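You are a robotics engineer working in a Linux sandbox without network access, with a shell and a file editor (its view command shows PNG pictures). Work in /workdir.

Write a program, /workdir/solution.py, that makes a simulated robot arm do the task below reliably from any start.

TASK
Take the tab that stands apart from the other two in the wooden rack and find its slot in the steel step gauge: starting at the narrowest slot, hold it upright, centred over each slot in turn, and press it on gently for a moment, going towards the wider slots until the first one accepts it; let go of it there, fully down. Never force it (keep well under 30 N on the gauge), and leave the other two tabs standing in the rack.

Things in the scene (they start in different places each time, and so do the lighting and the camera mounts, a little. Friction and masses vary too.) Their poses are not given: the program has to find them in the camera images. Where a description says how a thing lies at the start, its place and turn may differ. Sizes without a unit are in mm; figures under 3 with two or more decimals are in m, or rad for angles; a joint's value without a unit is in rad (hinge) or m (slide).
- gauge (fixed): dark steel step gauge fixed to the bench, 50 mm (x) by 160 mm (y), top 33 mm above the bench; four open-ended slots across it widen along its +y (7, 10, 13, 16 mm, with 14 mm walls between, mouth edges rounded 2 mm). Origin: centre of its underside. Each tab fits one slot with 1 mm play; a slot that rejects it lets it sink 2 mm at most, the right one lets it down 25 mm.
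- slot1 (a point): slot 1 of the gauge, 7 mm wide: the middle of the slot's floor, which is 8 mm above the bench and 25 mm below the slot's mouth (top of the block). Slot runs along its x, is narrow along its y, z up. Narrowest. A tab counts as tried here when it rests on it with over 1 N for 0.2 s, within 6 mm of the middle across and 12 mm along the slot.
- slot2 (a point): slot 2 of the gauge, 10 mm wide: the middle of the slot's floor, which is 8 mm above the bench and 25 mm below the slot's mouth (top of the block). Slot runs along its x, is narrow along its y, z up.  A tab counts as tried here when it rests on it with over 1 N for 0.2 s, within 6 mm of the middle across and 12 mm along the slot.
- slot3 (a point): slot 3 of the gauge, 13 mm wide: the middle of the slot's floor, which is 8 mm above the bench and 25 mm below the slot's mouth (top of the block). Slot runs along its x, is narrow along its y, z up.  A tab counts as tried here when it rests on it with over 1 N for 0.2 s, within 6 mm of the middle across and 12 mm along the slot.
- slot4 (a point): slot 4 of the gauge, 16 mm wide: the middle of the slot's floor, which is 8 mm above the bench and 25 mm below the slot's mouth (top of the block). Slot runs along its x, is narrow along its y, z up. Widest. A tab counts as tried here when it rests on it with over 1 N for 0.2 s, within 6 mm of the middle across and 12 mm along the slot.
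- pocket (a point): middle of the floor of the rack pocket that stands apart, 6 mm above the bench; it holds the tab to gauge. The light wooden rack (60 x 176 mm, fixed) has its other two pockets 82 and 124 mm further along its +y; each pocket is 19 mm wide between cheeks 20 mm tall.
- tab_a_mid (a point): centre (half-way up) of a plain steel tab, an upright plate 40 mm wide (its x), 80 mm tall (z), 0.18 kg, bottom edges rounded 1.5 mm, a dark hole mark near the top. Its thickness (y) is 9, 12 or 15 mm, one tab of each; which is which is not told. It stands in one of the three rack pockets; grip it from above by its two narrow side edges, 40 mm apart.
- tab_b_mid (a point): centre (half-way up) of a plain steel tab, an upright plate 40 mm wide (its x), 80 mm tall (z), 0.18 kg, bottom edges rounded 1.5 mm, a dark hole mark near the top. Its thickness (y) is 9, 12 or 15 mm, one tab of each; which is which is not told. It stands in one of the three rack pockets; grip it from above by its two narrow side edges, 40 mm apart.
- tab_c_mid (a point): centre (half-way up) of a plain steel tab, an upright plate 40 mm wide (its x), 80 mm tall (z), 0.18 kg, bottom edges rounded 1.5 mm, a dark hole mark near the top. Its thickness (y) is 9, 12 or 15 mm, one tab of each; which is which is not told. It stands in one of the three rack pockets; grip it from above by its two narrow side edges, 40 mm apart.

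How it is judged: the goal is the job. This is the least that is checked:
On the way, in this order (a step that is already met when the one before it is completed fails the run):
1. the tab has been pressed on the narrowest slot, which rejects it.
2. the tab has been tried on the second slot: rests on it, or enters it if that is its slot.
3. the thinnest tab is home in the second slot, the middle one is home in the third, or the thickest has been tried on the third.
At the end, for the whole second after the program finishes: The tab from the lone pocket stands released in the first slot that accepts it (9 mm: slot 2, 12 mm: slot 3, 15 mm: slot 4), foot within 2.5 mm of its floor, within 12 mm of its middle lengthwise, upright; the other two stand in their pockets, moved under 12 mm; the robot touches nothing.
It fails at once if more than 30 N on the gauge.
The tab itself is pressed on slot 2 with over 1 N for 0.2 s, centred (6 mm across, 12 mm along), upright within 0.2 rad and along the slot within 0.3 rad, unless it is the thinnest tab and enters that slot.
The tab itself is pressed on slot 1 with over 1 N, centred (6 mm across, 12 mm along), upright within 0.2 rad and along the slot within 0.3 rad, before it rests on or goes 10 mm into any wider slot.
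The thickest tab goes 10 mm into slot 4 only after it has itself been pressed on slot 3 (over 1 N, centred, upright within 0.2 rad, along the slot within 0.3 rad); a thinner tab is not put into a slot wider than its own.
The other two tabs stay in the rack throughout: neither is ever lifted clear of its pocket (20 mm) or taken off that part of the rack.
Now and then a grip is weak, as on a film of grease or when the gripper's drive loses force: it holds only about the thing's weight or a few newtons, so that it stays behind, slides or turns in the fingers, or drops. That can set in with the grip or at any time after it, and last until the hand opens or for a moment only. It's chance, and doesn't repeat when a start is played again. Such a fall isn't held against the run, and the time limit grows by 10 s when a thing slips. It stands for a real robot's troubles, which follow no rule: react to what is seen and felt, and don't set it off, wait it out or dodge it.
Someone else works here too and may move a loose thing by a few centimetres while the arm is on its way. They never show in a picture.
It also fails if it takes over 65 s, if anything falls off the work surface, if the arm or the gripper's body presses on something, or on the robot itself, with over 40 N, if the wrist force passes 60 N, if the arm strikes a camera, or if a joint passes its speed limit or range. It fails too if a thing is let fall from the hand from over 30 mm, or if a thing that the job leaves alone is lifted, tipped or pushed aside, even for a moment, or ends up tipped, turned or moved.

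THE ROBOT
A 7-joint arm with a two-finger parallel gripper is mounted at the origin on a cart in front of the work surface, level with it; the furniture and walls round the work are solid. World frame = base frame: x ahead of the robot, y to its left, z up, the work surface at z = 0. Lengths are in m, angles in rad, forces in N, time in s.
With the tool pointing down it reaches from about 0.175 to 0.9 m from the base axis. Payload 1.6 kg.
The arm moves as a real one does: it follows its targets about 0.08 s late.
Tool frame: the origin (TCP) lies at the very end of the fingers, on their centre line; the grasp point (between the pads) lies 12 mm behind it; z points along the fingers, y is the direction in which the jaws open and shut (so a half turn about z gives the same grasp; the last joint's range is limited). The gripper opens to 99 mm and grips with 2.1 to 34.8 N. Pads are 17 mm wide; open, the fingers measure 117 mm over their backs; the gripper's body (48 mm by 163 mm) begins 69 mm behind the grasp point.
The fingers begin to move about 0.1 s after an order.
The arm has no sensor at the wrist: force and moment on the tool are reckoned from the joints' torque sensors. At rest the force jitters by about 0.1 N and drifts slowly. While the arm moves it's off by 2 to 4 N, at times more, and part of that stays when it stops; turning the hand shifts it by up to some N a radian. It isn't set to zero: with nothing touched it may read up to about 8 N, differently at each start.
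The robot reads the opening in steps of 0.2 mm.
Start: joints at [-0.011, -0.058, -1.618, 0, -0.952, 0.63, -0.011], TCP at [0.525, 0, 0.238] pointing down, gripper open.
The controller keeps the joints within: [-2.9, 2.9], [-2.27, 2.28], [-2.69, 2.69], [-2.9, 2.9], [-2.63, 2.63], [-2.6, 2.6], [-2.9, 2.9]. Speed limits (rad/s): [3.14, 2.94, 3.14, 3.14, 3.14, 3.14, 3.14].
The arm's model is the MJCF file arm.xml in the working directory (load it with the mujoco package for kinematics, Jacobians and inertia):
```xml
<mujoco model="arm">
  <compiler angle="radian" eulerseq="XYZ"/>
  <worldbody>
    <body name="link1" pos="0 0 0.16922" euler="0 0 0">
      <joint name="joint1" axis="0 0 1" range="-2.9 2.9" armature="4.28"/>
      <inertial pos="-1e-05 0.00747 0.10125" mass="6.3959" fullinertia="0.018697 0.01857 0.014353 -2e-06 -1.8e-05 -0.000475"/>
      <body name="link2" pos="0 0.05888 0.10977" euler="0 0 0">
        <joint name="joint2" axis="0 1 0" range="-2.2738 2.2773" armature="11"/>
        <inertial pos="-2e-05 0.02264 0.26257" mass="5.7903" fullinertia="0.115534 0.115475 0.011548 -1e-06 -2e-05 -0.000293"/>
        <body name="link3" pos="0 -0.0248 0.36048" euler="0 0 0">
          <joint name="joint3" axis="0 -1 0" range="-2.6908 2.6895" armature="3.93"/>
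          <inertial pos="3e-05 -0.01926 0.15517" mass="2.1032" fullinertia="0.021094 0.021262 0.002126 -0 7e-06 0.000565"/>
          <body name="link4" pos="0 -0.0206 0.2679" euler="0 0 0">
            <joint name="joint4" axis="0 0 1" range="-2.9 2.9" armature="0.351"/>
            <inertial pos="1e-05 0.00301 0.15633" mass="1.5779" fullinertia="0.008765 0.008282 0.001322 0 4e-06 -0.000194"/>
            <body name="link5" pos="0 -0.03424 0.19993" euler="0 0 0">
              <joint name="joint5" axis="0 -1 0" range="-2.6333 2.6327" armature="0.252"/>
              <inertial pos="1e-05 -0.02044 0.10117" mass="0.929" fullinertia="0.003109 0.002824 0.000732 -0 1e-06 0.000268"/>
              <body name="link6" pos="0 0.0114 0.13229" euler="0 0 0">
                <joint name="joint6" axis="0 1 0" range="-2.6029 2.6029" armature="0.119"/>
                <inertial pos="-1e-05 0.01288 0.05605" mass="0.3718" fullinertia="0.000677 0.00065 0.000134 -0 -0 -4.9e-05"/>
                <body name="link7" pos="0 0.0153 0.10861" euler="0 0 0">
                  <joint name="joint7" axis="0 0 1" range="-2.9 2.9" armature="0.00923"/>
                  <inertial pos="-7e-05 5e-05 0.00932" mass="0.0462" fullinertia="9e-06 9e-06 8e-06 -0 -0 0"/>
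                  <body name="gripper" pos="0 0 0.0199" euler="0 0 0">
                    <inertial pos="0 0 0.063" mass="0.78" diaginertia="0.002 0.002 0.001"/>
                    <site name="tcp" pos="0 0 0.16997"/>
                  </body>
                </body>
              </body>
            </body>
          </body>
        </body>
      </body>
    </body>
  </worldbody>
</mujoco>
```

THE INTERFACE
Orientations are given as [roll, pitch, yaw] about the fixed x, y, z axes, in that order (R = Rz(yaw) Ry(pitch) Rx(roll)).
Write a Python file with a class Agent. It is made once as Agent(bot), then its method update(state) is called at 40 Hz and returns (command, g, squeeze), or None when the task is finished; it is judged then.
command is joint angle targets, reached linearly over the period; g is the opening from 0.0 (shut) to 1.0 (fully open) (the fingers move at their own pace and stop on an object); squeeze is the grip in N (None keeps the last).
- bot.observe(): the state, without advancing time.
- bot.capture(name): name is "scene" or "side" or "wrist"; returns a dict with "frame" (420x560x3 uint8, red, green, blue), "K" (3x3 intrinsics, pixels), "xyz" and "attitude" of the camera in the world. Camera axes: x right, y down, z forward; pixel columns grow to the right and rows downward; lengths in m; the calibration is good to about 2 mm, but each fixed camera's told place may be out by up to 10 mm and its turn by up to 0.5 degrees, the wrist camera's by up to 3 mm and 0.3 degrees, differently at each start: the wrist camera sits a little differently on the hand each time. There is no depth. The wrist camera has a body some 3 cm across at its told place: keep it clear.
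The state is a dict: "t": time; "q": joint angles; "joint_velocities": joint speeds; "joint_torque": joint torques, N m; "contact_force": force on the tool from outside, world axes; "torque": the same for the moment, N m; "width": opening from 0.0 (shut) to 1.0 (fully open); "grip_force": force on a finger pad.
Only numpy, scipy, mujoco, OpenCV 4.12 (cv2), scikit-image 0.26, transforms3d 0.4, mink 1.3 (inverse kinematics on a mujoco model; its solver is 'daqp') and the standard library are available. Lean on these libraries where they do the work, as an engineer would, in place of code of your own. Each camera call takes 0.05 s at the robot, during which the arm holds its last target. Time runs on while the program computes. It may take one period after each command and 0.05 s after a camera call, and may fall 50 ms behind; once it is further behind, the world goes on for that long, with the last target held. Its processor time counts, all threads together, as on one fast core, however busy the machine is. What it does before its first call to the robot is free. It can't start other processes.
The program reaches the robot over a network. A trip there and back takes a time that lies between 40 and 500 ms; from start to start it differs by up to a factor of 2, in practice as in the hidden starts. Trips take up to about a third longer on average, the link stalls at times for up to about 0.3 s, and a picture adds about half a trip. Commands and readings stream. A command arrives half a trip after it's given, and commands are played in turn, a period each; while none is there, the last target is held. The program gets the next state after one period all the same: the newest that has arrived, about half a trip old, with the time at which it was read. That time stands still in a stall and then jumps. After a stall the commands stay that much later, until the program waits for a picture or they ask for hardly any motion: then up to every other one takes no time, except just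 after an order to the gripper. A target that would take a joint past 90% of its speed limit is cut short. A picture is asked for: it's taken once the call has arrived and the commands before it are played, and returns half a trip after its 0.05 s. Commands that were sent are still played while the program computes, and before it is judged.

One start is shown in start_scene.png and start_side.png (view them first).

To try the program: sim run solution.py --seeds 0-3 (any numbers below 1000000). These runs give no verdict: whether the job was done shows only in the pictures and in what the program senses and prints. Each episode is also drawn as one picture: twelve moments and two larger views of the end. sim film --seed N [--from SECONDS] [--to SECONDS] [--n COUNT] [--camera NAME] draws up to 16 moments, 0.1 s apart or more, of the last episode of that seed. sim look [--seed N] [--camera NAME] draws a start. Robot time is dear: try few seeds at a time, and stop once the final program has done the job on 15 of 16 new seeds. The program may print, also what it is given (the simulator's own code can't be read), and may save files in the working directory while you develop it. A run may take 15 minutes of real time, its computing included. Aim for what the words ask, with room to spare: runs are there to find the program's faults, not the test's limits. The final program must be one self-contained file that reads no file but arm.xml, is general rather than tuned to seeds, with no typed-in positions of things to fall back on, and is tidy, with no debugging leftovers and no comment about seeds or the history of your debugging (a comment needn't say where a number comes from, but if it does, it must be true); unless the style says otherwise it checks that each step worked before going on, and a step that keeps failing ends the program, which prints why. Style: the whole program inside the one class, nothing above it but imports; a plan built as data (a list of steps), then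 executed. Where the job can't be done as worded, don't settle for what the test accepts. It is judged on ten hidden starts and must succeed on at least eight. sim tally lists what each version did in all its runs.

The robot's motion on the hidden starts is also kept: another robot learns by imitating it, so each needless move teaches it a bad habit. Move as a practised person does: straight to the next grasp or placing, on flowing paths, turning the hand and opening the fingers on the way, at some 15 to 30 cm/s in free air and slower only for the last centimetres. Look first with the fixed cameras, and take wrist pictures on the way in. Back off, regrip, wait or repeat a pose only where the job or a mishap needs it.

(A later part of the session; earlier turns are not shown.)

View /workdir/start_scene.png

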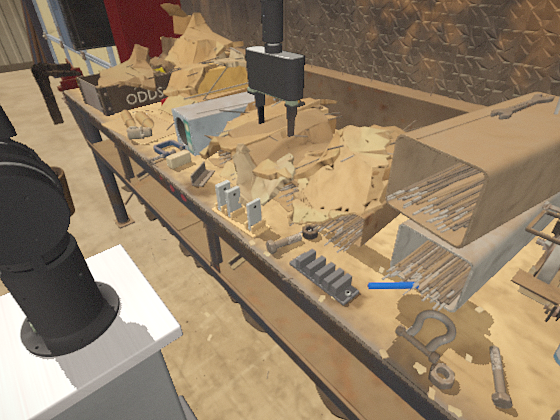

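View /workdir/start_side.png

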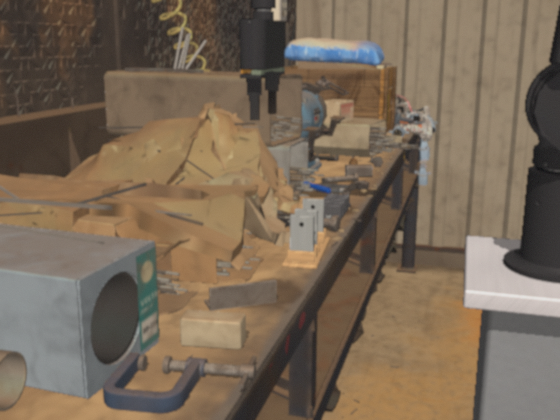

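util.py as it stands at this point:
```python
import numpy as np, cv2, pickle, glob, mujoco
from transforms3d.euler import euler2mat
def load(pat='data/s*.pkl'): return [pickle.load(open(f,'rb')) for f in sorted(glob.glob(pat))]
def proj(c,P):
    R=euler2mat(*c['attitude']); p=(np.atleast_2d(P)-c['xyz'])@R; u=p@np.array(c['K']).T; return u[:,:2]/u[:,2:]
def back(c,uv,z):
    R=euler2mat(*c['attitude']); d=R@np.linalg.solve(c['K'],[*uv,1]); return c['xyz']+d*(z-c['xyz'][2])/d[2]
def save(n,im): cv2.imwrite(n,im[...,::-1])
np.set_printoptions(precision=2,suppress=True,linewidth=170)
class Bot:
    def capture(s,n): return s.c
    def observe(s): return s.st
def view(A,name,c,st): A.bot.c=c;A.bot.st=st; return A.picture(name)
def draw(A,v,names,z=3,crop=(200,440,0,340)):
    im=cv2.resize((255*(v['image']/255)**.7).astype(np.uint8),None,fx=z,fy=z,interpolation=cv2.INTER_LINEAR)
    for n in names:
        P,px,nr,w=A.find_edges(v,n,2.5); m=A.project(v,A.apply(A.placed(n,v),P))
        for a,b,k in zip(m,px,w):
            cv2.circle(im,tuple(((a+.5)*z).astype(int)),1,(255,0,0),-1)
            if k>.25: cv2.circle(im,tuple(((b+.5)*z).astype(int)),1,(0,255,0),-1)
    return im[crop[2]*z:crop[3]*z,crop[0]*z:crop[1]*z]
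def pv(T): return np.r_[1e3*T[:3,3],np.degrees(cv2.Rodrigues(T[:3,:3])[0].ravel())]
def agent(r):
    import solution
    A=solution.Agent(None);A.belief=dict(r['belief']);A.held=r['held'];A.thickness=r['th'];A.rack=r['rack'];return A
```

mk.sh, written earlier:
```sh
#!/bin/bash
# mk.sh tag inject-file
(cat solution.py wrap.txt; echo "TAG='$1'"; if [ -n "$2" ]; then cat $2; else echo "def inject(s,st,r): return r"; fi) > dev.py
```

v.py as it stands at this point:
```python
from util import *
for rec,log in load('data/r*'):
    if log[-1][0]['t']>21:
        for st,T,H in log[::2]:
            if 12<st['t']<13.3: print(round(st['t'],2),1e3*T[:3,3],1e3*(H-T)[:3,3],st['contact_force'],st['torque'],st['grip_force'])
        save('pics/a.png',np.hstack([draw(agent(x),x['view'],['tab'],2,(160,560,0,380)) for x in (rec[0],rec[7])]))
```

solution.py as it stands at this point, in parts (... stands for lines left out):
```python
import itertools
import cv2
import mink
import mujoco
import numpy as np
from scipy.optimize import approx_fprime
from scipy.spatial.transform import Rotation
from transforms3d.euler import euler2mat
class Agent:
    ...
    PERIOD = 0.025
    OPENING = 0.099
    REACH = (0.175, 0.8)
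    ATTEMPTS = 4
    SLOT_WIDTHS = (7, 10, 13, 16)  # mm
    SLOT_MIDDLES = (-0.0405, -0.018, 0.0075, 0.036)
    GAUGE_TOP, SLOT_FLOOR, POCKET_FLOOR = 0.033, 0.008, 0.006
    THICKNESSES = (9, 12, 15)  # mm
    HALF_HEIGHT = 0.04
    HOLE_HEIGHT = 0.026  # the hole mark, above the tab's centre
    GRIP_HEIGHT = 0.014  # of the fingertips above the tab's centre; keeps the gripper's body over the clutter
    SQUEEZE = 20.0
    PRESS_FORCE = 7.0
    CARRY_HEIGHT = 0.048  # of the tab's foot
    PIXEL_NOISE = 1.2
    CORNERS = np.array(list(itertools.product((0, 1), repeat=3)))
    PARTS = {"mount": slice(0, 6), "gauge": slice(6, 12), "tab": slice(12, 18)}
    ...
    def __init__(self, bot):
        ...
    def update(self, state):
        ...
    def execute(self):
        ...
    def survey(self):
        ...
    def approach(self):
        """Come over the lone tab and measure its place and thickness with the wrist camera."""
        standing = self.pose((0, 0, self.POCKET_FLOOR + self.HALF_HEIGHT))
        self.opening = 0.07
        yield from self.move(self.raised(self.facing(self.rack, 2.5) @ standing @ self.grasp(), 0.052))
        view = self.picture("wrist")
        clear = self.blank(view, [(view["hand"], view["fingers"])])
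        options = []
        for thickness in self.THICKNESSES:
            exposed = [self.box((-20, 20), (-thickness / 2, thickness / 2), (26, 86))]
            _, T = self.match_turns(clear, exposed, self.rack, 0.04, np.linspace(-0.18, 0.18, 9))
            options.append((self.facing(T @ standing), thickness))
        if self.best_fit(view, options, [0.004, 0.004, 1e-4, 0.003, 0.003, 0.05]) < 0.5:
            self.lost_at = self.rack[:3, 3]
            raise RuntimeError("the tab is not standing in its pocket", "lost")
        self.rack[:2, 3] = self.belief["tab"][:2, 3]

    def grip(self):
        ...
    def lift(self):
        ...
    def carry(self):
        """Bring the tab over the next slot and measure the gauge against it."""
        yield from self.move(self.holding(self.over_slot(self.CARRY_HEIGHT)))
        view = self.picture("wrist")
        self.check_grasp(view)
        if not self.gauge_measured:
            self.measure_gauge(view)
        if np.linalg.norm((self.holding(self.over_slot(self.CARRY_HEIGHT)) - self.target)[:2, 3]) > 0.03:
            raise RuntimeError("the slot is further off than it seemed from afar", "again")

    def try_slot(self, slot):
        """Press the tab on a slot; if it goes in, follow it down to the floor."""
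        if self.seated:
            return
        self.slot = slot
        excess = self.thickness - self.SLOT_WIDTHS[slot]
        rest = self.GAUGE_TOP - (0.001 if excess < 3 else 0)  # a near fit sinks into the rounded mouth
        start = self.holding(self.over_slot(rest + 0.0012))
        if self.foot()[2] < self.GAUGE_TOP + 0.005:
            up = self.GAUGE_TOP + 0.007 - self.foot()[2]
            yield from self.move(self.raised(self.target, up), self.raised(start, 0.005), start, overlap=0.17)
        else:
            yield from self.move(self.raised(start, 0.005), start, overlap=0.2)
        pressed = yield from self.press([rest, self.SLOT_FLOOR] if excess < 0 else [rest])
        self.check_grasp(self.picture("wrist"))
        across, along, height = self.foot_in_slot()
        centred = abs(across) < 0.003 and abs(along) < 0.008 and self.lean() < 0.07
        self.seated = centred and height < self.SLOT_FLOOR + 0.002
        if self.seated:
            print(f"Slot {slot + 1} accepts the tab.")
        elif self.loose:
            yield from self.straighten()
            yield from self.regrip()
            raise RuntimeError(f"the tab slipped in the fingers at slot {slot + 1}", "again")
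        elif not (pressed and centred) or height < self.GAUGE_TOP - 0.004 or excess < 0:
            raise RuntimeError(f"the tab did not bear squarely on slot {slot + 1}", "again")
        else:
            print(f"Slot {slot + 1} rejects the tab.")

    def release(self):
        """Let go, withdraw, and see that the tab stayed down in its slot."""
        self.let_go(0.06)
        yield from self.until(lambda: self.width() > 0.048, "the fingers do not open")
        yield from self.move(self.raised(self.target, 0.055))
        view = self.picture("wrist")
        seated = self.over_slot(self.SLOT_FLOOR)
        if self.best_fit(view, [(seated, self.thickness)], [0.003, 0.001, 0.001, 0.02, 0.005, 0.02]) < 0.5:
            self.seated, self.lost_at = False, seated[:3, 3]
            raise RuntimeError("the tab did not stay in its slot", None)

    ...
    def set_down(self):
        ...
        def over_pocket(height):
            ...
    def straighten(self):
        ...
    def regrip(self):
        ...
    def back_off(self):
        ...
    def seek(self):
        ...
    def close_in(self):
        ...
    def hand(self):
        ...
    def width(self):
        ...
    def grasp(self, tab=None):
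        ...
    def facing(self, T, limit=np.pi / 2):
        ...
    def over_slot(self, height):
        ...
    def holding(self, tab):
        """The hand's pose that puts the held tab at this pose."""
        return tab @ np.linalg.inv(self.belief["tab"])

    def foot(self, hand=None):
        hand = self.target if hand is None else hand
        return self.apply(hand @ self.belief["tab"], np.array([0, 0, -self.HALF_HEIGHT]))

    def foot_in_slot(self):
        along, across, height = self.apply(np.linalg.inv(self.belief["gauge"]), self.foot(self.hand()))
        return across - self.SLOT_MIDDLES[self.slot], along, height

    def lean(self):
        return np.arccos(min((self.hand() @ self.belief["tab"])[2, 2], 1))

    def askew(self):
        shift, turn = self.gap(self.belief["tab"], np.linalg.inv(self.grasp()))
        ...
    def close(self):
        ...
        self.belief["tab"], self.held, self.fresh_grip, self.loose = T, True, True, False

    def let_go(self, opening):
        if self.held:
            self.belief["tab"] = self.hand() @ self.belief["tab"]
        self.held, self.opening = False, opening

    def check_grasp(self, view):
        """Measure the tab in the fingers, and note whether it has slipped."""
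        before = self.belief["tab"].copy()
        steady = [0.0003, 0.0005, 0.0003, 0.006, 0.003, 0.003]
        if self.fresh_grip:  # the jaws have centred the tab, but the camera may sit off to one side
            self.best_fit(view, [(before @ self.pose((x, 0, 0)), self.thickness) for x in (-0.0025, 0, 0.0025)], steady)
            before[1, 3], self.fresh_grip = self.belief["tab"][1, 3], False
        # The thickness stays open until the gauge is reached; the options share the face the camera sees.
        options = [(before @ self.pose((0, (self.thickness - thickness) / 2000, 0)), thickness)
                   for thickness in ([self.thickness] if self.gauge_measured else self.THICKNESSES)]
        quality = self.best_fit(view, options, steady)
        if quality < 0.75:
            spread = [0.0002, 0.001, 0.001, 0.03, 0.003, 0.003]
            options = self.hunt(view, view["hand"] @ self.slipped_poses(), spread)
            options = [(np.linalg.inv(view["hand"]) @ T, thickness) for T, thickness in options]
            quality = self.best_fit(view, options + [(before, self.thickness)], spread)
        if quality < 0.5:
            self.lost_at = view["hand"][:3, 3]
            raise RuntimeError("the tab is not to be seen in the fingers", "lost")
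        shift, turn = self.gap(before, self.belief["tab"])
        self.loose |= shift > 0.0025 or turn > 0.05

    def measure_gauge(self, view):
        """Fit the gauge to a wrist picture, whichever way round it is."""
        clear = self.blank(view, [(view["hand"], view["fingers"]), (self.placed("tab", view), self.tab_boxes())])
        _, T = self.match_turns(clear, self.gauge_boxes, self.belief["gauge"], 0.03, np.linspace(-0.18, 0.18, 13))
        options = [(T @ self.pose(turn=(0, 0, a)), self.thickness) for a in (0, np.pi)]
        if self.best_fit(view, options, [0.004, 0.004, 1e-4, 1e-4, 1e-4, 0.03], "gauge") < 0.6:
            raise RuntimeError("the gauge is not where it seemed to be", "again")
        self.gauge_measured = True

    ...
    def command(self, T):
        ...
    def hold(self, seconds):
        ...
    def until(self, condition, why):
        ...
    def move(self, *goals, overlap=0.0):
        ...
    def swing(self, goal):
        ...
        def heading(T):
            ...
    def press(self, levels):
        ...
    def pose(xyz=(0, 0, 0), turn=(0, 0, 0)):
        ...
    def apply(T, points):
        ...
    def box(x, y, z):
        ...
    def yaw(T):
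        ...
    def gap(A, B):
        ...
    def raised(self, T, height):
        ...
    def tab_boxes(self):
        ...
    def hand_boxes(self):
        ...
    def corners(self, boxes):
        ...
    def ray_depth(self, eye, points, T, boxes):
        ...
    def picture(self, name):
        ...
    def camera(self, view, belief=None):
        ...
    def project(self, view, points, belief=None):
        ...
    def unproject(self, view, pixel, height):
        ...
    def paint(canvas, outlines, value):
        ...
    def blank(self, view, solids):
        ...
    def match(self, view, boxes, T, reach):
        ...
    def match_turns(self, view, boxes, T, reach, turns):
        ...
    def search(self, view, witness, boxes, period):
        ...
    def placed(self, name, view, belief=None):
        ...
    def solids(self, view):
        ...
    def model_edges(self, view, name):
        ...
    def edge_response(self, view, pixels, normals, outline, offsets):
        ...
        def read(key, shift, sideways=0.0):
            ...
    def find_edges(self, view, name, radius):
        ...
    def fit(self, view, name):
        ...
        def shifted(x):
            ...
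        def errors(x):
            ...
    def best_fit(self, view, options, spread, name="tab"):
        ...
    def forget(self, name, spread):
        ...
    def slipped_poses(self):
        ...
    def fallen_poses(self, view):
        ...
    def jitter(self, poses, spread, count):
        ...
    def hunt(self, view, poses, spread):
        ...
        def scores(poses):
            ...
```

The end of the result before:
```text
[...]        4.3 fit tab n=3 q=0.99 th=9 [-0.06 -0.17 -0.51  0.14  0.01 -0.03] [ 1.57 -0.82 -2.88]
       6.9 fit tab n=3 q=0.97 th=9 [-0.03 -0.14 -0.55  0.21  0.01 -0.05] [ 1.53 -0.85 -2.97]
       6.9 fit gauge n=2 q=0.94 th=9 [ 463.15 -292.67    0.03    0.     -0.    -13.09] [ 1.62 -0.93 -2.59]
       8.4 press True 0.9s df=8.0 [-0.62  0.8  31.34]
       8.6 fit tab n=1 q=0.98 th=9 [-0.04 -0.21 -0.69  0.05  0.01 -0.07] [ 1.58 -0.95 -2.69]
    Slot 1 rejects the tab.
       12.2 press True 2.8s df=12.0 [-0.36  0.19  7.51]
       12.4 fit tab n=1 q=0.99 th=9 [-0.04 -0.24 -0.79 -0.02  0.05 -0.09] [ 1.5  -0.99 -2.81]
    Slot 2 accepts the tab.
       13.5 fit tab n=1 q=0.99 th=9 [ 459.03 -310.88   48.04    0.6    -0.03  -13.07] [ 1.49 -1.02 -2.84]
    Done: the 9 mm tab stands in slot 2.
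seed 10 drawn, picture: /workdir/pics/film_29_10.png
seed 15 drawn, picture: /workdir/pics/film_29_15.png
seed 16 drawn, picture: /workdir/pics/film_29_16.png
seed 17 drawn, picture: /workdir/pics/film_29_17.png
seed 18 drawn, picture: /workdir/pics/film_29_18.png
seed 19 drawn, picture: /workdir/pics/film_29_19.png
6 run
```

```bash
cd /workdir; python - <<'E'
s=open('solution.py').read()
def rep(a,b):
    global s
    assert s.count(a)==1,a
    s=s.replace(a,b)
a=s.index("    def check_grasp");b=s.index("    def measure_gauge")
s=s[:a]+'''    def check_grasp(self, view):
        """Measure the tab in the fingers, and note whether it has slipped."""
        before, thickness_before = self.belief["tab"].copy(), self.thickness
        spread = [0.0003, 0.0002, 0.0015, 0.004, 0.003, 0.003]  # if it moves at all, it mostly slides lengthwise
        if self.fresh_grip:  # the jaws have centred the tab, but the camera may sit off to one side
            spread = [0.0003, 0.0003, 0.0005, 0.006, 0.003, 0.003]
            self.best_fit(view, [(before @ self.pose((x, 0, 0)), self.thickness) for x in (-0.0025, 0, 0.0025)], spread)
            before[1, 3], self.fresh_grip = self.belief["tab"][1, 3], False
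        # The thickness stays open until the gauge is reached; the options share the face the camera sees.
        starts = {thickness: before @ self.pose((0, (thickness_before - thickness) / 2000, 0))
                  for thickness in ([thickness_before] if self.gauge_measured else self.THICKNESSES)}
        options = [(T, thickness) for thickness, T in starts.items()]
        quality = self.best_fit(view, options, spread)
        if quality < 0.85:
            self.thickness = thickness_before
            spread = [0.0002, 0.001, 0.001, 0.03, 0.003, 0.003]
            slipped = self.hunt(view, view["hand"] @ self.slipped_poses(), spread)
            options += [(np.linalg.inv(view["hand"]) @ T, thickness) for T, thickness in slipped]
            quality = self.best_fit(view, options, spread)
        if quality < 0.5:
            self.lost_at = view["hand"][:3, 3]
            raise RuntimeError("the tab is not to be seen in the fingers", "lost")
        shift, turn = self.gap(starts[self.thickness], self.belief["tab"])
        self.loose |= shift > 0.0015 or turn > 0.04

'''+s[b:]
rep('''        """Bring the tab over the next slot and measure the gauge against it."""
''','''        """Bring the tab over the next slot and measure the gauge against it."""
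        if not self.gauge_measured:  # which end is which shows only from close by
            self.belief["gauge"] = self.facing(self.belief["gauge"])
''')
rep('"gauge") < 0.6','"gauge") < 0.5')
a=s.index('        across, along, height = self.foot_in_slot()');b=s.index("    def release")
s=s[:a]+'''        self.seated = self.centred_at(self.SLOT_FLOOR)
        if self.seated:
            print(f"Slot {slot + 1} accepts the tab.")
            return
        # A tab that the gauge pushed up through the fingers has borne on it with more than its weight.
        rejected = excess > 0 and self.centred_at(rest) and (pressed or self.loose)
        if self.loose:
            print("The tab has slipped in the fingers: gripping it afresh.")
            yield from self.straighten()
            yield from self.regrip()
        if not rejected:
            raise RuntimeError(f"the tab did not bear squarely on slot {slot + 1}", "again")
        print(f"Slot {slot + 1} rejects the tab.")

'''+s[b:]
rep('''    def foot_in_slot(self):
        along, across, height = self.apply(np.linalg.inv(self.belief["gauge"]), self.foot(self.hand()))
        return across - self.SLOT_MIDDLES[self.slot], along, height
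''','''    def centred_at(self, level):
        """Whether the held tab is upright and central in the present slot, with its foot at this level."""
        along, across, height = self.apply(np.linalg.inv(self.belief["gauge"]), self.foot(self.hand()))
        across -= self.SLOT_MIDDLES[self.slot]
        return abs(across) < 0.003 and abs(along) < 0.008 and -0.004 < height - level < 0.002 and self.lean() < 0.08
''')
open('solution.py','w').write(s)
w=open('wrap.txt').read().replace("s.foot_in_slot()","s.apply(np.linalg.inv(s.belief['gauge']),s.foot(s.hand()))-[0,s.SLOT_MIDDLES[s.slot],0]")
open('wrap.txt','w').write(w)
E
cat > v.py <<'E'
from util import *
ims=[]
for rec,log in load('data/r*'):
    g=[x for x in rec if x['name']=='gauge'][0];A=agent(g);o=[]
    for op in g['options']:
        A.belief,A.covariance,A.thickness=g['pre'];o.append(A.best_fit(g['view'],[op],g['spread'],'gauge'))
    print('gauge',np.array(o)); ims.append(draw(agent(g),g['view'],['gauge'],2,(240,400,0,360)))
    A=agent(rec[1]);A.belief,A.covariance,A.thickness=rec[1]['pre'];A.fresh_grip=True;seen=[]
    for r in rec[1:]:
        if r['t'] in seen or not r['held']: continue
        seen.append(r['t']);A.belief['gauge']=r['belief']['gauge'];A.loose=False;A.check_grasp(r['view']);print('  ',pv(A.grasp()@A.belief['tab']),A.loose,A.thickness)
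save('pics/a.png',np.hstack(ims))
E
python v.py
```

View /workdir/pics/a.png

```text
gauge [0.93 0.55]
   [-2.51  0.26 -0.39  0.57 -0.03 -0.03] False 12
   [-2.53  0.25 -0.54  0.69 -0.03 -0.08] False 12
   [-2.51  0.22 -0.5   0.68 -0.03 -0.12] False 12
   [-2.54  0.21 -0.53  0.65 -0.02 -0.17] False 12
   [-2.54  0.19 -0.6   0.65  0.01 -0.18] False 12
gauge [0.71 0.57]
   [-2.46  0.27 -0.46  0.23 -0.01 -0.01] False 9
   [-2.43  0.23 -0.52  0.2  -0.03 -0.03] False 9
   [-2.44  0.21 -0.6   0.19 -0.02 -0.04] False 9
   [-2.46  0.21 -0.63  0.2  -0.01 -0.06] False 9
gauge [0.76 0.57]
   [-2.45 -0.04 -0.38  0.06  0.02  0.04] False 12
   [-2.45 -0.01 -0.47  0.14  0.03  0.06] False 12
   [-2.46 -0.03 -0.43  0.12  0.04  0.08] False 12
   [-2.48 -0.04 -0.49  0.08  0.05  0.09] False 12
   [-2.51 -0.06 -0.72  0.1   0.08  0.08] False 12
gauge [0.93 0.73]
   [-0.08  0.03 -0.43  0.24  0.02 -0.  ] False 12
   [-0.09  0.02 -0.42  0.24  0.02 -0.03] False 12
   [-0.08  0.01 -0.35  0.21  0.01 -0.05] False 12
   [-0.09 -0.01 -0.53  0.19  0.03 -0.07] False 12
   [-0.11 -0.03 -0.68  0.21  0.05 -0.09] False 12
gauge [0.94 0.77]
   [-0.06 -0.15 -0.55  0.14  0.01 -0.03] False 9
   [-0.02 -0.16 -0.74  0.21  0.01 -0.05] False 9
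   [-0.03 -0.18 -0.81  0.19  0.02 -0.07] False 9
   [-0.04 -0.22 -1.1   0.2   0.06 -0.07] False 9
gauge [0.78 0.94]
   [-2.42 -0.09 -0.29  0.04  0.05 -0.01] False 12
   [-2.44 -0.04 -0.21  0.16  0.11  0.02] False 12
   [-2.44 -0.03 -0.33  0.21  0.14  0.01] False 12
   [-2.5  -0.17  2.58  0.36  0.11 -0.01] True 12
   [-2.56 -0.23  3.62  0.48  0.1  -0.02] False 12
   [-2.68 -0.25  4.12  0.44  0.11 -0.03] False 12
```

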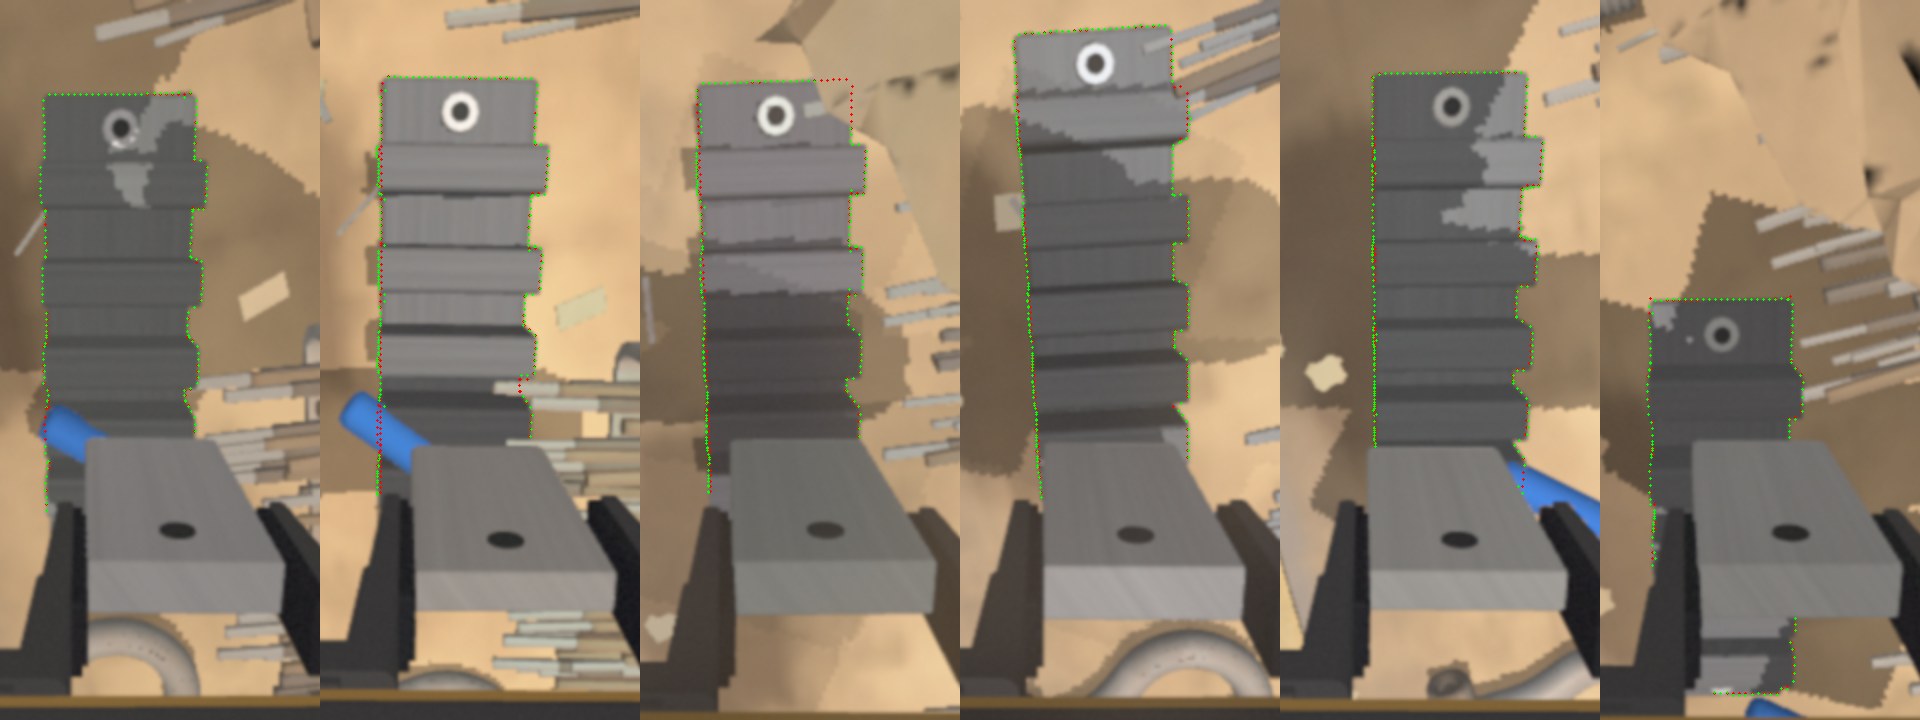

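```bash
cd /workdir; python - <<'E'
s=open('solution.py').read()
a=s.index('        yield from self.move(self.holding(self.over_slot(self.CARRY_HEIGHT)))');b=s.index('        view = self.picture("wrist")\n        self.check_grasp(view)\n        if not self.gauge_m')
s=s[:a]+'''        short_of_slot = self.over_slot(self.CARRY_HEIGHT) @ self.pose((0, 0.008, 0))
        yield from self.move(self.holding(short_of_slot))
'''+s[b:]
s=s.replace("- self.target)[:2, 3]) > 0.03:","- self.target)[:2, 3]) > 0.045:")
open('solution.py','w').write(s)
E
cat > inj.txt <<'E'
def inject(s,st,r):
    q,g,f=r; t=st['t']; z=s.target[2,3]
    if s.fired is None:
        go={'stay':s.held,
            'drop':s.held and len(s.rec)>2 and s.target[1,3]<s.rack[1,3]-PAR,
            'blip':s.held and len(s.rec)>2 and s.target[1,3]<s.rack[1,3]-PAR,
            'slack':s.gauge_measured and s.held and s.slot==PAR and s.foot()[2]<.0335,
            'hop':s.gauge_measured and s.held and s.slot==PAR,
            'few':s.held and s.gauge_measured}[TAG]
        if go: s.fired=t; s.done=False; s.n=0; s.z0=z; print(f'   INJECT {TAG} at {t:.2f}')
    if s.fired is not None and not s.done:
        s.n+=1
        if g>0: s.done=True
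        elif TAG=='stay':
            if z>s.z0+.027: s.done=True
            else: g=.0412/.099
        elif TAG=='drop':
            g=.043/.099; s.done=s.n>10
        elif TAG=='blip':
            g=.0408/.099; s.done=s.n>=2
        elif TAG in('slack','hop'): g=.0404/.099
        elif TAG=='few': f=2.1
    return q,g,f
E
t(){ (echo "PAR=$2"; cat inj.txt) > i.txt; ./mk.sh $1 i.txt; sim run dev.py --seeds $3; }; declare -f t > t.sh
mv data/r* old; t stay 0 17; t few 0 19; t drop 0.06 20,21
```

```text
seed 17: ran (20.17 s, 0.8 s of it while the program computed)
  peaks (forces smoothed over 0.04 s; joint_speed as a share of its limit): {'wrist_N': 8.07, 'joint_speed': 0.68}
  printed:
       2.7 fit tab n=3 q=0.99 th=9 [472.11 -43.96  46.     0.06   0.01   1.67] [-0.04 -0.43  0.01]
       INJECT stay at 3.80
       4.6 fit tab n=3 q=0.39 th=9 [-0.    0.29 -0.4   0.01  0.    0.  ] [-0.04 -0.43  0.01]
       4.6 fit tab n=3 q=0.37 th=9 [-0.    0.29 -0.4   0.01  0.    0.  ] [-0.04 -0.43  0.01]
       4.6 fit tab n=8 q=0.52 th=9 [ -0.19   3.26 -20.65 -21.84  -0.23  -0.  ] [ 0.38 -0.53  0.  ]
    4.6 s, lift: the tab has slipped or sits askew in the fingers
    4.6 s, set_down: the tab has left the fingers
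       6.3 fit tab n=5 q=0.96 th=9 [472.43 -43.73  43.08   0.31   0.39   1.58] [ 0.39 -0.51 -0.2 ]
       7.2 fit tab n=5 q=0.96 th=9 [472.2  -44.15  44.99   0.12  -0.11   1.69] [ 0.43 -0.43 -0.05]
       9.3 fit tab n=3 q=0.95 th=9 [ 2.09 -0.03 -0.33  0.17  0.05 -0.02] [ 2.53 -1.01 -0.28]
       9.3 fit tab n=3 q=0.95 th=9 [ 2.03  0.02 -0.32  0.16  0.04 -0.02] [ 2.5  -1.11 -0.27]
       11.2 fit tab n=3 q=0.97 th=9 [ 2.05  0.03 -0.52  0.27  0.06 -0.02] [ 2.46 -1.21 -0.29]
       11.2 fit gauge n=2 q=0.81 th=9 [ 506.76 -322.52    0.01    0.      0.     -4.14] [ 2.42 -1.16  0.2 ]
       13.2 press True 1.4s df=9.5 [ 0.59 -0.65 29.99]
       13.5 fit tab n=1 q=0.96 th=9 [ 2.03 -0.02 -0.87  0.24  0.08 -0.02] [ 2.4  -1.23  0.11]
    Slot 1 rejects the tab.
       17.4 press True 3.1s df=10.4 [ 0.07 -0.4   6.04]
       17.6 fit tab n=1 q=0.95 th=9 [ 2.08 -0.03 -0.88  0.23  0.07 -0.05] [ 2.37 -1.24  0.09]
    Slot 2 accepts the tab.
       18.8 fit tab n=1 q=0.91 th=9 [ 505.34 -340.57   47.91    0.12    0.01   -4.28] [ 2.37 -1.25  0.05]
    Done: the 9 mm tab stands in slot 2.
seed 17 drawn, picture: /workdir/pics/film_30_17.png
1 run
seed 19: ran (14.88 s, 0.44 s of it while the program computed)
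  peaks (forces smoothed over 0.04 s; joint_speed as a share of its limit): {'wrist_N': 5.61, 'joint_speed': 0.52}
  printed:
       2.3 fit tab n=3 q=0.88 th=9 [424.1  109.3   46.    -0.01  -0.   -14.14] [-0.18 -0.05 -1.81]
       4.2 fit tab n=3 q=0.99 th=9 [-0.05 -0.22 -0.65  0.16  0.01 -0.04] [ 1.65 -0.69 -2.64]
       4.2 fit tab n=3 q=0.99 th=9 [-0.06 -0.21 -0.6   0.15  0.01 -0.03] [ 1.57 -0.83 -2.78]
       6.7 fit tab n=3 q=0.98 th=9 [-0.03 -0.22 -0.79  0.2   0.01 -0.06] [ 1.52 -0.91 -2.83]
       6.7 fit gauge n=2 q=0.96 th=9 [ 463.13 -292.7     0.02    0.     -0.    -13.04] [ 1.59 -1.02 -2.3 ]
       INJECT few at 6.48
       8.4 press True 1.0s df=5.0 [ 0.54 -0.33 30.18]
       8.6 fit tab n=1 q=0.96 th=9 [-0.1  -0.25 -0.45  0.15  0.1  -0.04] [ 1.55 -1.01 -2.24]
    Slot 1 rejects the tab.
       12.2 press True 2.9s df=8.8 [ 0.24 -0.22  6.24]
       12.4 fit tab n=1 q=0.95 th=9 [-0.1  -0.3  -0.11  0.17  0.14 -0.01] [ 1.51 -1.09 -2.27]
    Slot 2 accepts the tab.
       13.5 fit tab n=1 q=0.99 th=9 [ 458.75 -311.2    48.05    0.85   -0.08  -13.16] [ 1.5  -1.1  -2.29]
    Done: the 9 mm tab stands in slot 2.
seed 19 drawn, picture: /workdir/pics/film_31_19.png
1 run
seed 20: stopped at 19.51 s: the arm or the gripper's body pressed on something with over 40 N (gripper body/arm wrist3 on duct_top_c3) (19.51 s, 1.01 s of it while the program computed)
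  peaks (forces smoothed over 0.04 s; joint_speed as a share of its limit): {'wrist_N': 44.02, 'joint_speed': 0.82}
  printed:
       2.6 fit tab n=3 q=0.93 th=15 [474.79  -6.31  45.99   0.02   0.03  13.43] [-0.16  0.14 -2.18]
       4.4 fit tab n=3 q=0.91 th=15 [-2.44  0.17 -0.25  0.29  0.04 -0.02] [-2.19  0.05 -1.59]
       4.4 fit tab n=3 q=0.95 th=15 [-2.43  0.17 -0.3   0.26  0.04 -0.02] [-2.28 -0.09 -1.5 ]
       INJECT drop at 4.92
    5.4 s, carry: the tab has left the fingers
       6.8 fit tab n=5 q=0.81 th=15 [ 428.76 -254.31   73.83   -0.89  -58.   -170.01] [-2.27 -0.07 -1.44]
       8.0 fit tab n=5 q=0.27 th=15 [ 428.76 -254.31   73.83  -37.67    0.58    0.37] [-2.27 -0.07 -1.44]
    8.0 s, close_in: the tab is not where it seemed to be
       9.7 fit tab n=5 q=0.83 th=15 [ 424.07 -195.46   51.31   -2.72  108.21  142.9 ] [-2.31 -0.04 -1.55]
       10.9 fit tab n=5 q=0.74 th=15 [ 421.54 -191.18   55.23  -73.26   -1.7     0.22] [-2.28 -0.02 -1.48]
    12.2 s, grip: the fingers closed on nothing
       14.1 fit tab n=5 q=0.76 th=15 [ 422.35 -249.62   74.13    4.49  -11.1  -178.17] [-2.26  0.   -1.43]
       14.9 fit tab n=5 q=0.79 th=15 [ 421.36 -250.26   65.53   -9.39   -4.06    1.84] [-2.27 -0.01 -1.47]
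    16.2 s, grip: the fingers closed on nothing
       17.8 fit tab n=5 q=0.84 th=15 [ 502.92 -164.86    7.92   80.7    49.19   49.82] [-2.32  0.   -1.58]
    19.4 s, close_in: the hand has met something
seed 21: ran (33.22 s, 1.31 s of it while the program computed)
  peaks (forces smoothed over 0.04 s; joint_speed as a share of its limit): {'wrist_N': 7.6, 'joint_speed': 0.89}
  printed:
       2.5 fit tab n=3 q=0.69 th=15 [469.22  31.27  45.99   0.01   0.02  -0.06] [-0.1   0.62 -2.37]
       4.4 fit tab n=3 q=1.00 th=15 [-2.44  0.13 -0.24  0.06  0.03 -0.  ] [-2.11  0.49 -1.71]
       4.4 fit tab n=3 q=1.00 th=15 [-2.43  0.13 -0.3   0.04  0.02 -0.  ] [-2.14  0.46 -1.6 ]
       INJECT drop at 5.07
    5.6 s, carry: the tab has left the fingers
       7.0 fit tab n=5 q=1.00 th=15 [ 454.56 -159.21    4.76   87.11   -2.32    5.05] [-2.16  0.46 -1.69]
       9.9 fit tab n=5 q=1.00 th=15 [ 459.43 -159.59    6.51   -1.83  127.95 -124.88] [-2.16  0.47 -1.66]
       12.0 fit tab n=3 q=0.84 th=15 [ -2.25  -7.11  10.21 -56.87  -0.09   0.08] [-2.16  0.19 -1.56]
       12.0 fit tab n=3 q=0.84 th=15 [ -2.16  -7.09  10.11 -56.93  -0.1    0.09] [-2.06  0.01 -1.62]
       12.0 fit tab n=8 q=0.84 th=15 [ -2.21  -6.87  10.48 -56.79  -0.48   0.39] [-2.02  0.02 -1.55]
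    12.0 s, lift: the tab has slipped or sits askew in the fingers
       14.1 fit tab n=3 q=0.93 th=15 [ -2.22  -7.12  10.47 -56.71  -0.55   0.41] [-1.84 -0.09 -1.27]
       15.8 press True 0.8s df=8.2 [-105.11  374.77    7.64]
       15.9 fit tab n=3 q=0.93 th=15 [ -2.24  -7.12  10.5  -56.71  -0.56   0.4 ] [-1.8  -0.09 -1.23]
       17.6 fit tab n=3 q=0.70 th=15 [-2.88  0.16 -0.52 -0.08 -0.06 -0.04] [-1.75 -0.11 -1.34]
       17.6 fit tab n=3 q=0.64 th=15 [-2.98  0.21 -0.38 -0.1  -0.03 -0.05] [-1.75 -0.1  -1.43]
       17.6 fit tab n=8 q=0.89 th=15 [-2.32 -1.18 -2.99 -0.2   0.16  0.16] [-1.78 -0.1  -1.43]
       18.5 fit tab n=3 q=0.98 th=15 [-2.34 -1.17 -3.   -0.19  0.18  0.1 ] [-1.82 -0.09 -1.41]
       20.4 fit tab n=3 q=0.95 th=15 [-2.37 -1.07 -3.08 -0.04  0.2   0.04] [-1.83 -0.13 -1.31]
       20.4 fit gauge n=2 q=0.89 th=15 [ 488.78 -325.76    0.01    0.      0.    -12.15] [-1.79 -0.1  -1.25]
    20.4 s, carry: the slot is further off than it seemed from afar
       21.4 fit tab n=1 q=0.89 th=15 [-2.41 -1.11 -2.94 -0.19  0.19 -0.02] [-1.8  -0.03 -1.27]
       22.8 press True 0.9s df=7.4 [ 0.54 -0.24 31.66]
       23.0 fit tab n=1 q=0.96 th=15 [-2.39 -1.1  -2.95 -0.17  0.18 -0.07] [-1.82 -0.03 -1.26]
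    Slot 1 rejects the tab.
       24.8 press True 1.1s df=7.6 [ 0.31 -0.1  31.61]
       25.0 fit tab n=1 q=0.95 th=15 [-2.41 -1.08 -2.87 -0.17  0.19 -0.11] [-1.83 -0.02 -1.24]
    Slot 2 rejects the tab.
       26.8 press True 1.1s df=9.4 [ 0.14  0.38 30.6 ]
       27.0 fit tab n=1 q=0.98 th=15 [-2.49 -1.08 -3.01 -0.2   0.23 -0.15] [-1.86 -0.01 -1.24]
    Slot 3 rejects the tab.
       30.5 press True 2.7s df=8.7 [0.04 0.14 6.68]
       30.7 fit tab n=1 q=0.97 th=15 [-2.44 -1.08 -2.93 -0.2   0.24 -0.19] [-1.88 -0.01 -1.24]
    Slot 4 accepts the tab.
       31.8 fit tab n=1 q=0.92 th=15 [ 496.48 -290.6    47.28   -0.09   -0.02  168.11] [-1.91 -0.01 -1.28]
    Done: the 15 mm tab stands in slot 4.
seed 20 drawn, picture: /workdir/pics/film_33_20.png
seed 21 drawn, picture: /workdir/pics/film_33_21.png
2 run
```

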